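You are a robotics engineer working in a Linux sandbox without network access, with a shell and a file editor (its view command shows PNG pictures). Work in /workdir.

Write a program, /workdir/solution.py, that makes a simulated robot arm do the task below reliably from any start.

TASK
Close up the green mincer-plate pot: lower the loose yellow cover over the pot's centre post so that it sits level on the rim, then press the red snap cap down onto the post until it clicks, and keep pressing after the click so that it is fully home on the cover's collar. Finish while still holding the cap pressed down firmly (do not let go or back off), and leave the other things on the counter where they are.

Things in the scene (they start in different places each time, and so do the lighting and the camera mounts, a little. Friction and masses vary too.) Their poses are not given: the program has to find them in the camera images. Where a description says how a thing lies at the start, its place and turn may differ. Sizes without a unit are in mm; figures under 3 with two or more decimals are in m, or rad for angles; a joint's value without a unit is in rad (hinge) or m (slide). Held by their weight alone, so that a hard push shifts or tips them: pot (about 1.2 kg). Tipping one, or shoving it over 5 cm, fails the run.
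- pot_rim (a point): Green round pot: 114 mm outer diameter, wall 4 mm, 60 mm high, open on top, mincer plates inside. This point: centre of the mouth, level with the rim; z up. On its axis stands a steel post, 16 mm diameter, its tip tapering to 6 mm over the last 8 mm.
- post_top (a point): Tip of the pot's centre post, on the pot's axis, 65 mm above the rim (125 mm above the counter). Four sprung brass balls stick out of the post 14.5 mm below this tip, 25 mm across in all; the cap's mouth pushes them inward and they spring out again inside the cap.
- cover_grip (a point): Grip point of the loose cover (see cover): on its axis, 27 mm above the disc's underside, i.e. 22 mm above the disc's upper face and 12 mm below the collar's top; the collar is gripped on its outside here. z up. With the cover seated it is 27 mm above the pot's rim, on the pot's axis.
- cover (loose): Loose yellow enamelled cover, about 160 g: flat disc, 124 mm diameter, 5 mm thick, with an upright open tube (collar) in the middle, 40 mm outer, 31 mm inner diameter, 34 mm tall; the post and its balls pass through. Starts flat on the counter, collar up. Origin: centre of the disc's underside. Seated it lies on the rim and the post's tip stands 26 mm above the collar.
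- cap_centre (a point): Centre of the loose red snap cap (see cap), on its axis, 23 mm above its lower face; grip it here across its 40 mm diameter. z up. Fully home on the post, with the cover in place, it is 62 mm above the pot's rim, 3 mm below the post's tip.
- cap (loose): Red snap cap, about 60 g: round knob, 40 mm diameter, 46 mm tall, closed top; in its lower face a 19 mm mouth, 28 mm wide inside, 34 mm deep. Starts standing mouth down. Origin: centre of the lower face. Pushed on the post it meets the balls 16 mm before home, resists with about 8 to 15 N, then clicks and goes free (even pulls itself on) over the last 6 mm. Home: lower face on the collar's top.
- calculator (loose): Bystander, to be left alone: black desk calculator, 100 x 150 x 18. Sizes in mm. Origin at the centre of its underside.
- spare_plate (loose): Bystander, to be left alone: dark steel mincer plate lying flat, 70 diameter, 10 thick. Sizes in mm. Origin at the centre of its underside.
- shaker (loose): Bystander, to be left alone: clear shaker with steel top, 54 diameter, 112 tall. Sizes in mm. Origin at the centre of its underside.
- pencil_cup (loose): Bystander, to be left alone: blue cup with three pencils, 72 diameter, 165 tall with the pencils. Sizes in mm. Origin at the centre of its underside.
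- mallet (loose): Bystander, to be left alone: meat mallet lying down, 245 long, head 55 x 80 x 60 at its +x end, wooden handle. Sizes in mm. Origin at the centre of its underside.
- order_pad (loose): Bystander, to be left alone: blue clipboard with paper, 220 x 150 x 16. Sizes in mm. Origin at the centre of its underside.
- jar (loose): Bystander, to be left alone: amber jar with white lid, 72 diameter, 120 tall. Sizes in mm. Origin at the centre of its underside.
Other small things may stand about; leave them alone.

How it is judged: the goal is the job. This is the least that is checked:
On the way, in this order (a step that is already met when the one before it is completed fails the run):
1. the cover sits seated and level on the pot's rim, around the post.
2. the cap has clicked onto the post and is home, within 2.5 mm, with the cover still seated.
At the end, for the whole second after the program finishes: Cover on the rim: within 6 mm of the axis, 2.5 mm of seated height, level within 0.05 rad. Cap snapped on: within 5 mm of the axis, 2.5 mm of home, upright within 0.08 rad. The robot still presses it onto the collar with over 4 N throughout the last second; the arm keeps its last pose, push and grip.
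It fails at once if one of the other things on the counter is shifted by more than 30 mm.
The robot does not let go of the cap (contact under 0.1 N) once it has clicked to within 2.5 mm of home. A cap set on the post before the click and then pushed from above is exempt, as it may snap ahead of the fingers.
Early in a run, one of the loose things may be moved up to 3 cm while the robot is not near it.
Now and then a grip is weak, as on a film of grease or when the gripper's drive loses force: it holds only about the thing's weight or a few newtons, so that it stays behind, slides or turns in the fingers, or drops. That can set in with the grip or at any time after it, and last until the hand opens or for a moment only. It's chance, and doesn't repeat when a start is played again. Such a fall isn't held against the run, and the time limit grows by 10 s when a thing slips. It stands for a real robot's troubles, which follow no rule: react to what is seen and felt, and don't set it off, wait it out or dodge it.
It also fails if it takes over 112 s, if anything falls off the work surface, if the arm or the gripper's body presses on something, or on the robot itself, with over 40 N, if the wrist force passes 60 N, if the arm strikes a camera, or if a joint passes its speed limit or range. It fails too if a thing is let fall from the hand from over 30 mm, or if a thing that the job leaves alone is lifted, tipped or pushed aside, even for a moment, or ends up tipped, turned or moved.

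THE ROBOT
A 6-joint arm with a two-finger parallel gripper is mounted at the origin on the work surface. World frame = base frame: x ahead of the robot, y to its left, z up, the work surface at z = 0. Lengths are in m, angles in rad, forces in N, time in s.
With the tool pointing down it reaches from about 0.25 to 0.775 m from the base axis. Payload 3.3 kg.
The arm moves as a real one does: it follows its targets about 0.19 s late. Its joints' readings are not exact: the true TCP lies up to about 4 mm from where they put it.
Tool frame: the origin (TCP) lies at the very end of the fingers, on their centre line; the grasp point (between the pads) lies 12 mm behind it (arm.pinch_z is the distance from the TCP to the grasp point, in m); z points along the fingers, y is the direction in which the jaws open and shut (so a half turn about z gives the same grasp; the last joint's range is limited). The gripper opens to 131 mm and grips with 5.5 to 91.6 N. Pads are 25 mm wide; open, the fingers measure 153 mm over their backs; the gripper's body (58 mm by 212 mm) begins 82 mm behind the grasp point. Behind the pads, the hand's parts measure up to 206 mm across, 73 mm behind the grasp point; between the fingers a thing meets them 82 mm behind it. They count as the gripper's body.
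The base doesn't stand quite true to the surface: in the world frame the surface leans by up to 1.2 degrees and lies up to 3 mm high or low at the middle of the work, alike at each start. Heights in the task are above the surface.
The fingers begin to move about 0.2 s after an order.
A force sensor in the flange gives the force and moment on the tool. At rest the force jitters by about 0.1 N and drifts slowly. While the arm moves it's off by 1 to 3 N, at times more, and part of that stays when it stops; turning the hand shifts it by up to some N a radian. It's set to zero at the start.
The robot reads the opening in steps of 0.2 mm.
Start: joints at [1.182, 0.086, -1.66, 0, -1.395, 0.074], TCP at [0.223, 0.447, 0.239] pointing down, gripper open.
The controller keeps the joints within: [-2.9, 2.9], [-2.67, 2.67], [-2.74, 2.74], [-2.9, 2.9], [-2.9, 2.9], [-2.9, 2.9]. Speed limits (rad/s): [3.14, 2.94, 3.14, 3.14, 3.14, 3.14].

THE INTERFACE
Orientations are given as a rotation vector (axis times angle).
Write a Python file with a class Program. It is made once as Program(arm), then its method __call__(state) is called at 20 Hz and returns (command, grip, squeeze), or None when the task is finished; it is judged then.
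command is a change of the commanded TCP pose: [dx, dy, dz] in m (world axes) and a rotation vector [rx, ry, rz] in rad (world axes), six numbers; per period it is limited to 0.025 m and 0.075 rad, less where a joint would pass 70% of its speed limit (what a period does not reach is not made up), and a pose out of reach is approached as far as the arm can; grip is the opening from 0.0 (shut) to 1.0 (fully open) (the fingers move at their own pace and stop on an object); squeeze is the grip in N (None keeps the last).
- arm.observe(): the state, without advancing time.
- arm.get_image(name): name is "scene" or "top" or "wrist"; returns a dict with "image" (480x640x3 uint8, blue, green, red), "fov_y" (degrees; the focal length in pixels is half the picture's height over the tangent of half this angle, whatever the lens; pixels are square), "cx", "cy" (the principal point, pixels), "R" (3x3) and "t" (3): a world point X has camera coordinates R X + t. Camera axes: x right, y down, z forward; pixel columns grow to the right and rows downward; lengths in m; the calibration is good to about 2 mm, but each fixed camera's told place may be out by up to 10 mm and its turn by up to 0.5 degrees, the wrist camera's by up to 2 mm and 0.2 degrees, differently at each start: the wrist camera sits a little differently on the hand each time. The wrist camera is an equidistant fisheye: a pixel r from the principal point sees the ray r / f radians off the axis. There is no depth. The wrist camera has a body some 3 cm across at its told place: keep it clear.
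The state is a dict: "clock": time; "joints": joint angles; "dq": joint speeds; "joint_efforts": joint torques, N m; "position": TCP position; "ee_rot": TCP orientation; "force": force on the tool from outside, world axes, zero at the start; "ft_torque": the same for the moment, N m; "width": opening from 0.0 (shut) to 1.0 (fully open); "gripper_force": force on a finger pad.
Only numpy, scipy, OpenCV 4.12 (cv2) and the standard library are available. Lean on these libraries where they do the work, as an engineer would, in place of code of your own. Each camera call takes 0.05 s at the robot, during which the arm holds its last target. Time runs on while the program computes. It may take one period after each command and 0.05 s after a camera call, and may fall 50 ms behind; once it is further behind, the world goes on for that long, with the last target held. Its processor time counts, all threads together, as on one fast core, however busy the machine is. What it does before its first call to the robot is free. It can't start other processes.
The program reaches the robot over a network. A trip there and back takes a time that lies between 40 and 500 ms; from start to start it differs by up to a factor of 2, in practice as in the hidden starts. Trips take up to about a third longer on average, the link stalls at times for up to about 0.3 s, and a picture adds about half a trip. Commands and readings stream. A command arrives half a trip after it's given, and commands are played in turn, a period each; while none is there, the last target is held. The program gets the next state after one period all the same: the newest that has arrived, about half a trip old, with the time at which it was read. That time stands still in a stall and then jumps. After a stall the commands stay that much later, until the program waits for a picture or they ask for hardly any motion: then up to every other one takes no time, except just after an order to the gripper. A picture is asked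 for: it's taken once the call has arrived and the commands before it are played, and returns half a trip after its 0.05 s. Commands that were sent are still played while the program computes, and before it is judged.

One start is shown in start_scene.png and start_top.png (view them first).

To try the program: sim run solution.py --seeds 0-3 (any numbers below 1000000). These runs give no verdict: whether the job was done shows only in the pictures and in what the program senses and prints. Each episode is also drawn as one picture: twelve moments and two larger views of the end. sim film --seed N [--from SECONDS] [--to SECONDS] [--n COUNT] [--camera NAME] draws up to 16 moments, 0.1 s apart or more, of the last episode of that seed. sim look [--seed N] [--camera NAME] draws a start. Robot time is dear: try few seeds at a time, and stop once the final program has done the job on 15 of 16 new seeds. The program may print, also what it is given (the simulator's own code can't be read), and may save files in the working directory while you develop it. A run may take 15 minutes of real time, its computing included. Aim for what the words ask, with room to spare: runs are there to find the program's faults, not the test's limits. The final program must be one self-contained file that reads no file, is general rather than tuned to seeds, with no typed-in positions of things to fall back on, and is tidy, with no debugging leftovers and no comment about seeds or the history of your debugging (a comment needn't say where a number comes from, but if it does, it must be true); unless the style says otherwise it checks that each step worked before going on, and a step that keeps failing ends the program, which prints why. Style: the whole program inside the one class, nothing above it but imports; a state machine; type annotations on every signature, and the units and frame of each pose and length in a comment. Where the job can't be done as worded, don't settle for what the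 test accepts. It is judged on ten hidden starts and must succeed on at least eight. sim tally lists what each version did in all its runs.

View /workdir/start_scene.png

View /workdir/start_top.png

```bash
cd /workdir; ls -la; sim --help; sim run --help; sim look --help; sim film --help; nproc; python3 -V
```

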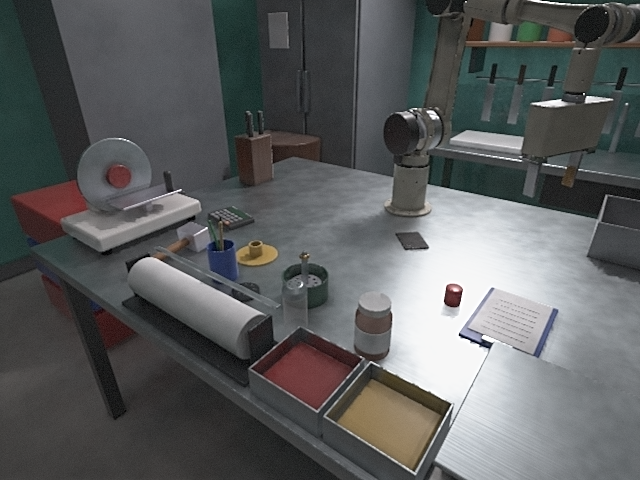

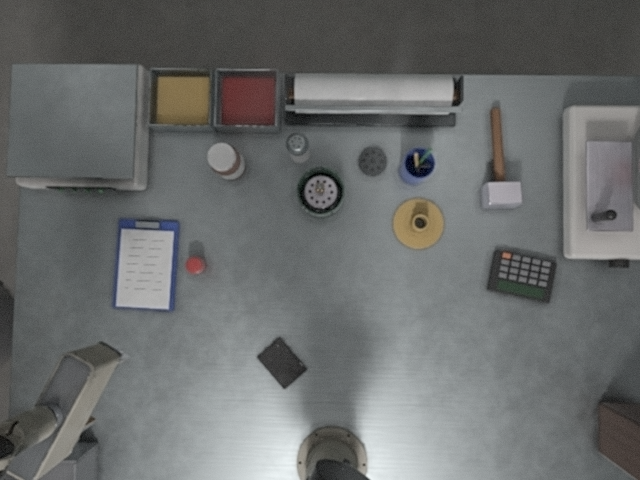

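```text
total 840
drwxr-xr-x  3 agent agent   4096 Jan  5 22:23 .
drwxr-xr-x 23 root  root    4096 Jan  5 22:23 ..
drwxr-xr-x  2 agent agent   4096 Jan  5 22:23 pics
-rw-r--r--  1 agent agent 437326 Jan  1  1970 start_scene.png
-rw-r--r--  1 agent agent 406875 Jan  1  1970 start_top.png
usage: sim [-h] {run,look,film,tally} ...

positional arguments:
  {run,look,film,tally}

options:
  -h, --help            show this help message and exit
usage: sim run [-h] [--seeds SEEDS] [--film] program

positional arguments:
  program

options:
  -h, --help     show this help message and exit
  --seeds SEEDS
  --film
usage: sim look [-h] [--seed SEED] [--camera CAMERA]

options:
  -h, --help       show this help message and exit
  --seed SEED
  --camera CAMERA
usage: sim film [-h] [--seed SEED] [--from START] [--to STOP] [--n N]
                [--camera CAMERA]

options:
  -h, --help       show this help message and exit
  --seed SEED
  --from START
  --to STOP
  --n N
  --camera CAMERA
4
Python 3.13.15
```

```bash
cd /workdir; for s in 1 2 3 4 5 6; do sim look --seed $s --camera top; done; sim look --seed 1 --camera wrist; ls pics; sim tally
```

```text
picture: /workdir/pics/look_1.png
picture: /workdir/pics/look_2.png
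picture: /workdir/pics/look_3.png
picture: /workdir/pics/look_4.png
picture: /workdir/pics/look_5.png
picture: /workdir/pics/look_6.png
picture: /workdir/pics/look_7.png
look_1.png
look_2.png
look_3.png
look_4.png
look_5.png
look_6.png
look_7.png
no runs yet
```

```bash
cd /workdir; python3 -c "
import cv2,numpy as np
I=[cv2.imread(f'pics/look_{i}.png') for i in range(1,8)]
print([i.shape for i in I])
cv2.imwrite('m.png',np.vstack([np.hstack(I[0:2]),np.hstack(I[2:4]),np.hstack(I[4:6])]))"
```

View /workdir/m.png

View /workdir/pics/look_7.png

```text
[(480, 640, 3), (480, 640, 3), (480, 640, 3), (480, 640, 3), (480, 640, 3), (480, 640, 3), (480, 640, 3)]
```

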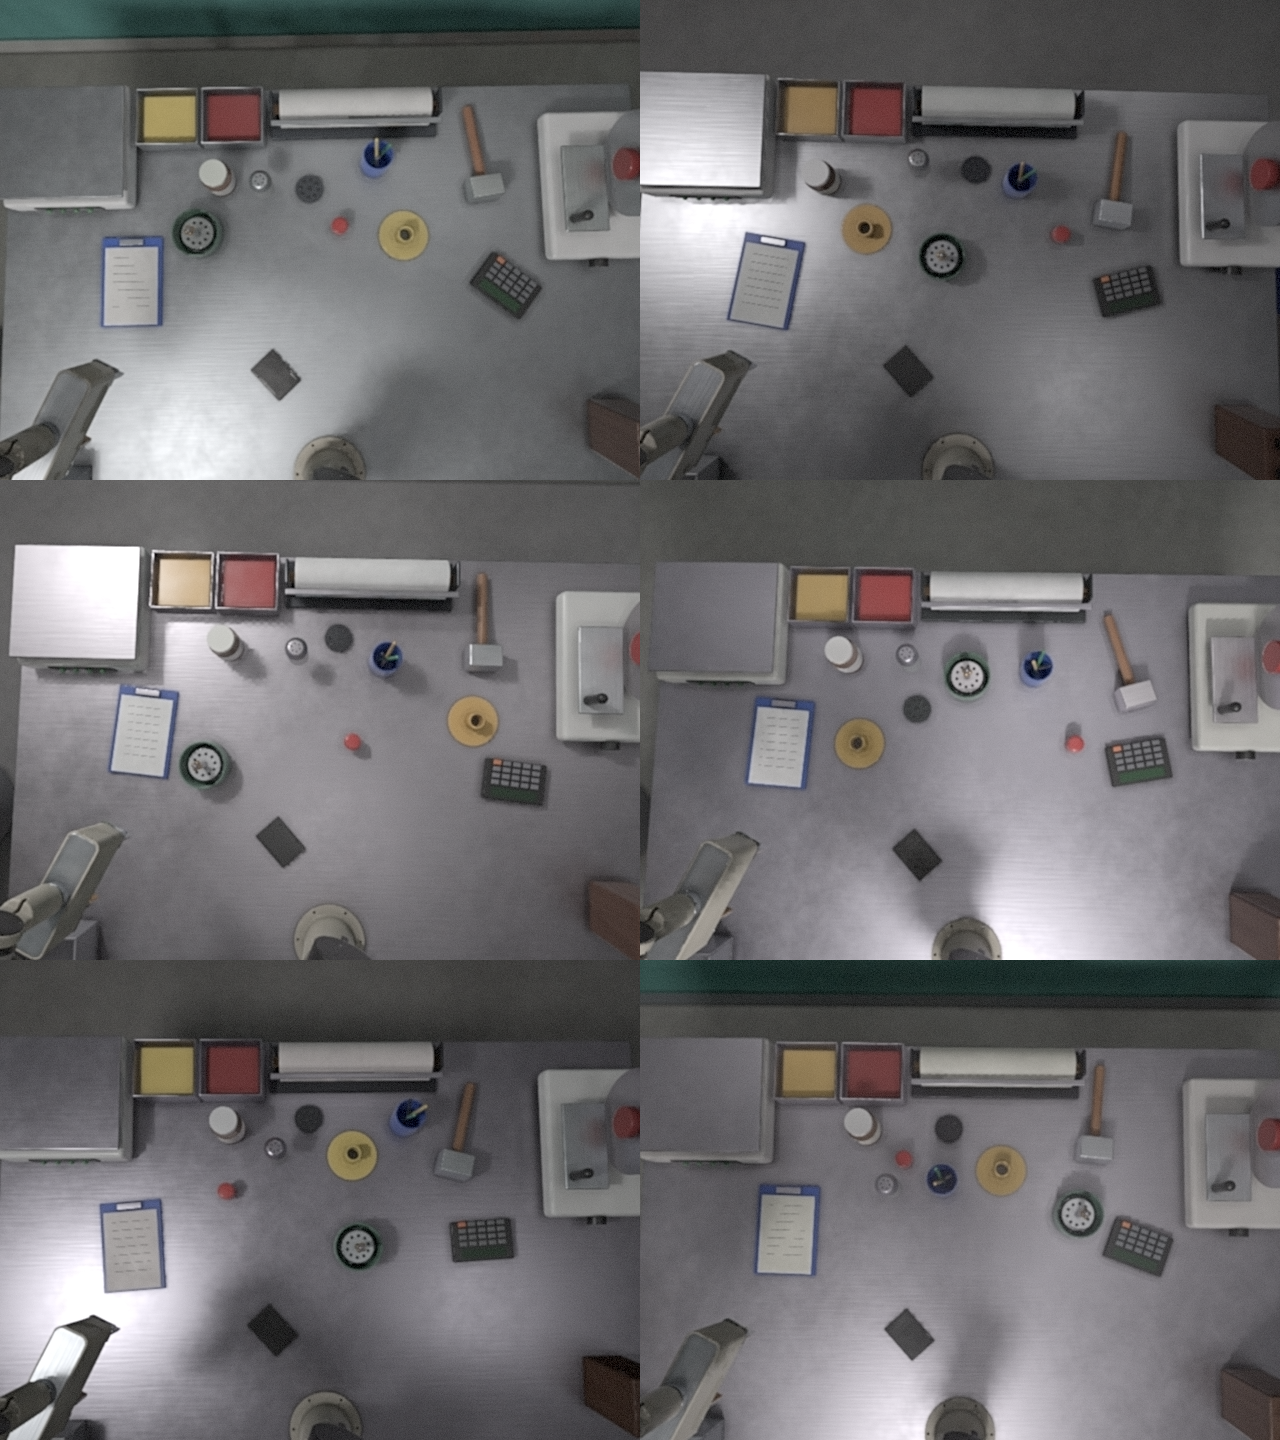

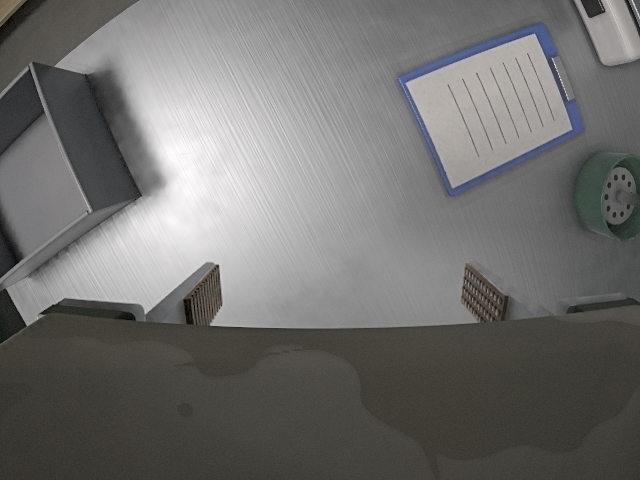

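```bash
cd /workdir; mkdir -p dev data; cat > dev/probe0.py <<'E'
import numpy as np, pickle, time, os
class Program:
    def __init__(s, arm):
        s.arm=arm; s.k=0
    def __call__(s, st):
        s.k+=1
        if s.k==1:
            print(st); print([a for a in dir(s.arm) if not a.startswith('_')], s.arm.pinch_z)
            d={'state':st}
            for n in ('top','scene','wrist'):
                d[n]=s.arm.get_image(n); print(n,{k:v for k,v in d[n].items() if k!='image'}, s.arm.observe()['clock'])
            pickle.dump(d,open('data/start_%d.pkl'%(time.time_ns()),'wb'))
        print(st['clock'],st['position'],st['force'],st['width'],st['gripper_force'])
        if s.k>40: return None
        return ([0,0,0.005 if s.k<12 else 0,0,0,0],0.0,20)
E
time sim run dev/probe0.py --seeds 6; ls data
```

```text
seed 6: ran (4.31 s)
  peaks (forces smoothed over 0.04 s; joint_speed as a share of its limit): {'wrist_N': 0.77, 'joint_speed': 0.07}
  printed:
    {'clock': 0.0, 'joints': array([ 1.18199138e+00,  8.64927069e-02, -1.66078703e+00,  1.09850810e-04,
           -1.39520986e+00,  7.40115735e-02]), 'dq': array([-2.52626589e-04,  4.57064201e-04, -1.14727474e-05, -1.36472133e-04,
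            3.68738424e-04,  1.41934770e-04]), 'joint_efforts': array([-3.23760250e-02, -2.88714242e+01,  2.30038870e+01, -9.63412687e-01,
            1.32874420e-02,  1.49453277e-02]), 'position': array([0.22309922, 0.44719878, 0.23807668]), 'ee_rot': array([ 2.67135373e+00,  1.65248634e+00, -1.23973425e-03]), 'force': array([0., 0., 0.]), 'ft_torque': array([ 0.00164433, -0.0088968 ,  0.00613467]), 'gripper_force': 0.0, 'width': 0.9998856533008081}
    ['PlanningError', 'get_image', 'observe', 'pinch_z'] 0.0115
    top {'fov_y': 51.05738076706602, 'cx': 321.02043210868266, 'cy': 233.90009860456425, 'R': array([[ 0.01428954, -0.99989437, -0.00265784],
           [-0.99786462, -0.014091  , -0.06377802],
           [ 0.06373383,  0.00356352, -0.99796057]]), 't': array([-0.01020181,  0.57436139,  1.2179811 ])} 0.175
    scene {'fov_y': 62.98306769278125, 'cx': 319.97182137458645, 'cy': 236.8217461937051, 'R': array([[-0.5949664 ,  0.80371963,  0.00705198],
           [ 0.39393952,  0.29924535, -0.86905919],
           [-0.7005902 , -0.51428297, -0.49465786]]), 't': array([ 0.31437242, -0.14597523,  1.45365183])} 0.5167
    wrist {'fov_y': 65.70646984690485, 'cx': 320.430173363114, 'cy': 235.1028046377616, 'R': array([[ 0.89465376, -0.44675633,  0.00185371],
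           [-0.43507537, -0.87030425,  0.23082447],
           [-0.101509  , -0.20731448, -0.97299364]]), 't': array([0.01179913, 0.45604092, 0.54123625])} 0.8083
    0.0 [0.22309922 0.44719878 0.23807668] [0. 0. 0.] 0.9998856533008081 0.0
    0.8583 [0.22309852 0.44719839 0.23807344] [ 0.10755134  0.06730387 -0.08168107] 0.9998856533008081 0.0
    0.9167 [0.22309917 0.44719764 0.23806945] [-0.03709851  0.13897147  0.11359163] 0.9998856533008081 0.0
    0.95 [0.22310199 0.44720533 0.238073  ] [ 0.04973118  0.0031661  -0.02453401] 0.9998856533008081 0.0
    0.95 [0.22310199 0.44720533 0.238073  ] [ 0.04973118  0.0031661  -0.02453401] 0.9998856533008081 0.0
    0.95 [0.22310199 0.44720533 0.238073  ] [ 0.04973118  0.0031661  -0.02453401] 0.9998856533008081 0.0
    0.95 [0.22310199 0.44720533 0.238073  ] [ 0.04973118  0.0031661  -0.02453401] 0.9998856533008081 0.0
    0.95 [0.22310199 0.44720533 0.238073  ] [ 0.04973118  0.0031661  -0.02453401] 0.9998856533008081 0.0
    1.2167 [0.22335968 0.44784429 0.24431664] [ 0.3380992  -0.3242195   0.65984678] 0.9618082024698889 0.0
    1.2583 [0.22346845 0.44811497 0.24603147] [ 0.31048518 -0.13478423  0.84943685] 0.9025766122884588 0.0
    1.3167 [0.22350587 0.44819062 0.24751508] [-0.29395825  0.61308893 -0.03023991] 0.8066778472328099 0.0
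    1.3583 [0.22338209 0.44790377 0.24835305] [-0.02197462  0.29085851 -0.10923408] 0.7347537734410734 0.0
    1.3917 [0.22322667 0.44754853 0.24931818] [-0.27563977 -0.01625526 -1.03440186] 0.6755221832596433 0.0
    1.4417 [0.22306322 0.44714158 0.25173857] [-0.91864608  0.32578652 -1.02913734] 0.5866747979874981 0.0
    1.5083 [0.22306979 0.44713107 0.25673887] [-1.28572693 -0.86726492 -0.03717212] 0.468211617624638 0.0
    1.5583 [0.22316948 0.44735686 0.26136672] [-0.23990061 -0.67556972  0.46634021] 0.3793642323524928 0.0
    1.6167 [0.22325854 0.44761655 0.26713608] [-1.34537148 -0.89469276  0.14122752] 0.2750038115566398 0.0
    1.6667 [0.22329391 0.44772393 0.27212234] [-1.15115896 -0.14091902 -0.46276804] 0.1861564262844946 0.0
    1.7167 [0.22331553 0.44774682 0.27708657] [-1.15630215  0.03318788 -0.83023888] 0.09589876505564873 0.0
    1.75 [0.22330539 0.44773552 0.28034939] [-1.1661547   0.05086285 -0.99587353] 0.047949382527824366 0.0
    1.8 [0.22334919 0.44781878 0.28499243] [-0.53249429  0.33531984  0.2727739 ] 0.016923311480408598 0.0
    1.85 [0.22344535 0.44803412 0.28862798] [-0.91677422 -0.03901552  1.207831  ] 0.005641103826802866 0.0
    1.9083 [0.22347812 0.44812373 0.29118784] [-0.78514549  0.38765535  0.41317462] 0.002820551913401433 0.0
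    1.9583 [0.22338832 0.44793101 0.29219444] [-0.38502193  0.16568252 -0.29315166] 0.002820551913401433 0.0
    2.0167 [0.22326289 0.44758583 0.29259782] [-0.06111658  0.13414238 -0.56877481] 0.002820551913401433 0.0
    2.0583 [0.22317645 0.44739491 0.29271838] [-0.37357921  0.21016559 -0.43511772] 0.002820551913401433 0.0
    2.1167 [0.22312195 0.44725407 0.29285938] [-0.70008458  0.38961859 -0.68269203] 0.002820551913401433 0.0
    2.1667 [0.22310725 0.44722781 0.29297991] [-0.34270678  0.39592082 -0.46512314] 0.002820551913401433 0.0
    2.2083 [0.2231128  0.44725371 0.29309158] [-0.77133898  0.45726536 -0.77242466] 0.002820551913401433 0.0
    2.25 [0.22312351 0.44728009 0.29317884] [-0.75623813  0.39188273 -0.54592284] 0.002820551913401433 0.0
    2.3167 [0.22313408 0.44731858 0.29328837] [-0.46671089  0.34016887 -0.33517417] 0.002820551913401433 0.0
    2.35 [0.22315098 0.44732904 0.29332731] [-0.59871567  0.45239058 -0.45814764] 0.002820551913401433 0.0
    2.4167 [0.22315338 0.44735521 0.29336968] [-0.73254421  0.24518662 -0.70131685] 0.002820551913401433 0.0
    2.4417 [0.2231561  0.44735397 0.29338214] [-0.87647412  0.18114507 -0.55452421] 0.002820551913401433 0.0
    2.5167 [0.22317051 0.44737336 0.29341334] [-0.37378415  0.15645559 -0.70360328] 0.002820551913401433 0.0
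    2.5583 [0.22316453 0.44738494 0.29342982] [-0.51313024  0.1900478  -0.57294865] 0.002820551913401433 0.0
    2.6083 [0.22316391 0.44739223 0.29345361] [-0.44708654  0.46055506 -0.50833843] 0.002820551913401433 0.0
    2.6417 [0.22316776 0.44738869 0.29344366] [-0.49525213  0.34888322 -0.56530764] 0.002820551913401433 0.0
    2.7083 [0.22317105 0.44739449 0.29344827] [-0.46450898  0.42601193 -0.65170524] 0.002820551913401433 0.0
    2.7667 [0.22317379 0.44740846 0.29346923] [-0.56911387  0.49895895 -0.53138164] 0.002820551913401433 0.0
    2.8 [0.22317549 0.44739729 0.29347287] [-0.4314039   0.37792031 -0.67558183] 0.002820551913401433 0.0
seed 6 drawn, picture: /workdir/pics/film_1_6.png
1 run
start_1799187861415191747.pkl

real	0m5.865s
user	0m0.024s
sys	0m0.006s
```

```bash
cd /workdir; python3 -c "
import pickle,glob,numpy as np
from scipy.spatial.transform import Rotation as Ro
np.set_printoptions(precision=4,suppress=True)
d=pickle.load(open(glob.glob('data/start*')[0],'rb'))
s=d['state'];Rt=Ro.from_rotvec(s['ee_rot']).as_matrix();w=d['wrist']
print(Rt);C=-w['R'].T@w['t'];print(C,Rt.T@(C-s['position']));print(Rt.T@w['R'].T)
for n in('top','scene'):print(-d[n]['R'].T@d[n]['t'])
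"
```

View /workdir/pics/film_1_6.png

```text
[[ 0.4465  0.8948 -0.0004]
 [ 0.8948 -0.4465 -0.0008]
 [-0.0009 -0.     -1.    ]]
[0.2428 0.5144 0.4213] [ 0.0687 -0.0124 -0.1833]
[[-0.0003 -0.9732 -0.2299]
 [ 1.     -0.0007  0.0018]
 [-0.0019 -0.2299  0.9732]]
[ 0.4957 -0.0064  1.2521]
[1.263  0.5386 0.59  ]
```

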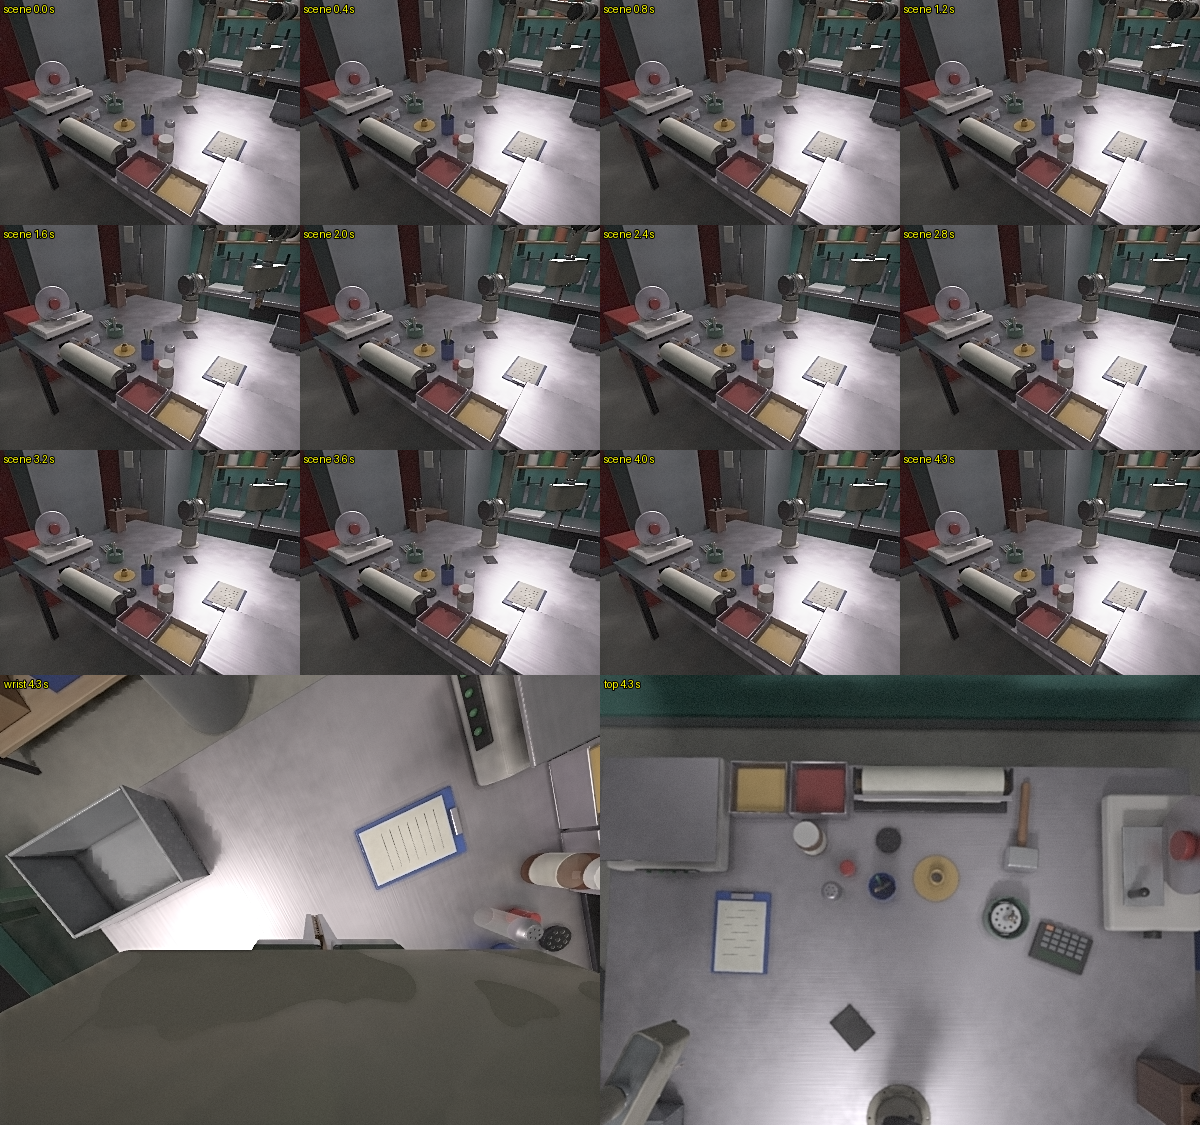

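```bash
cd /workdir; mkdir -p tops; for i in 1 2 3 4 5 6; do cp pics/look_$i.png tops/$i.png; done; cp start_top.png tops/0.png; for s in $(seq 7 35); do f=$(sim look --seed $s --camera top | awk '{print $2}'); cp $f tops/$s.png; done; python3 -c "
import cv2,numpy as np
I=[cv2.putText(cv2.imread(f'tops/{i}.png')[90:350,110:550].copy(),str(i),(5,250),0,.7,(0,255,255),2) for i in range(7,35)]
cv2.imwrite('m.png',np.vstack([np.hstack(I[k:k+4]) for k in range(0,28,4)]))"
```

View /workdir/m.png

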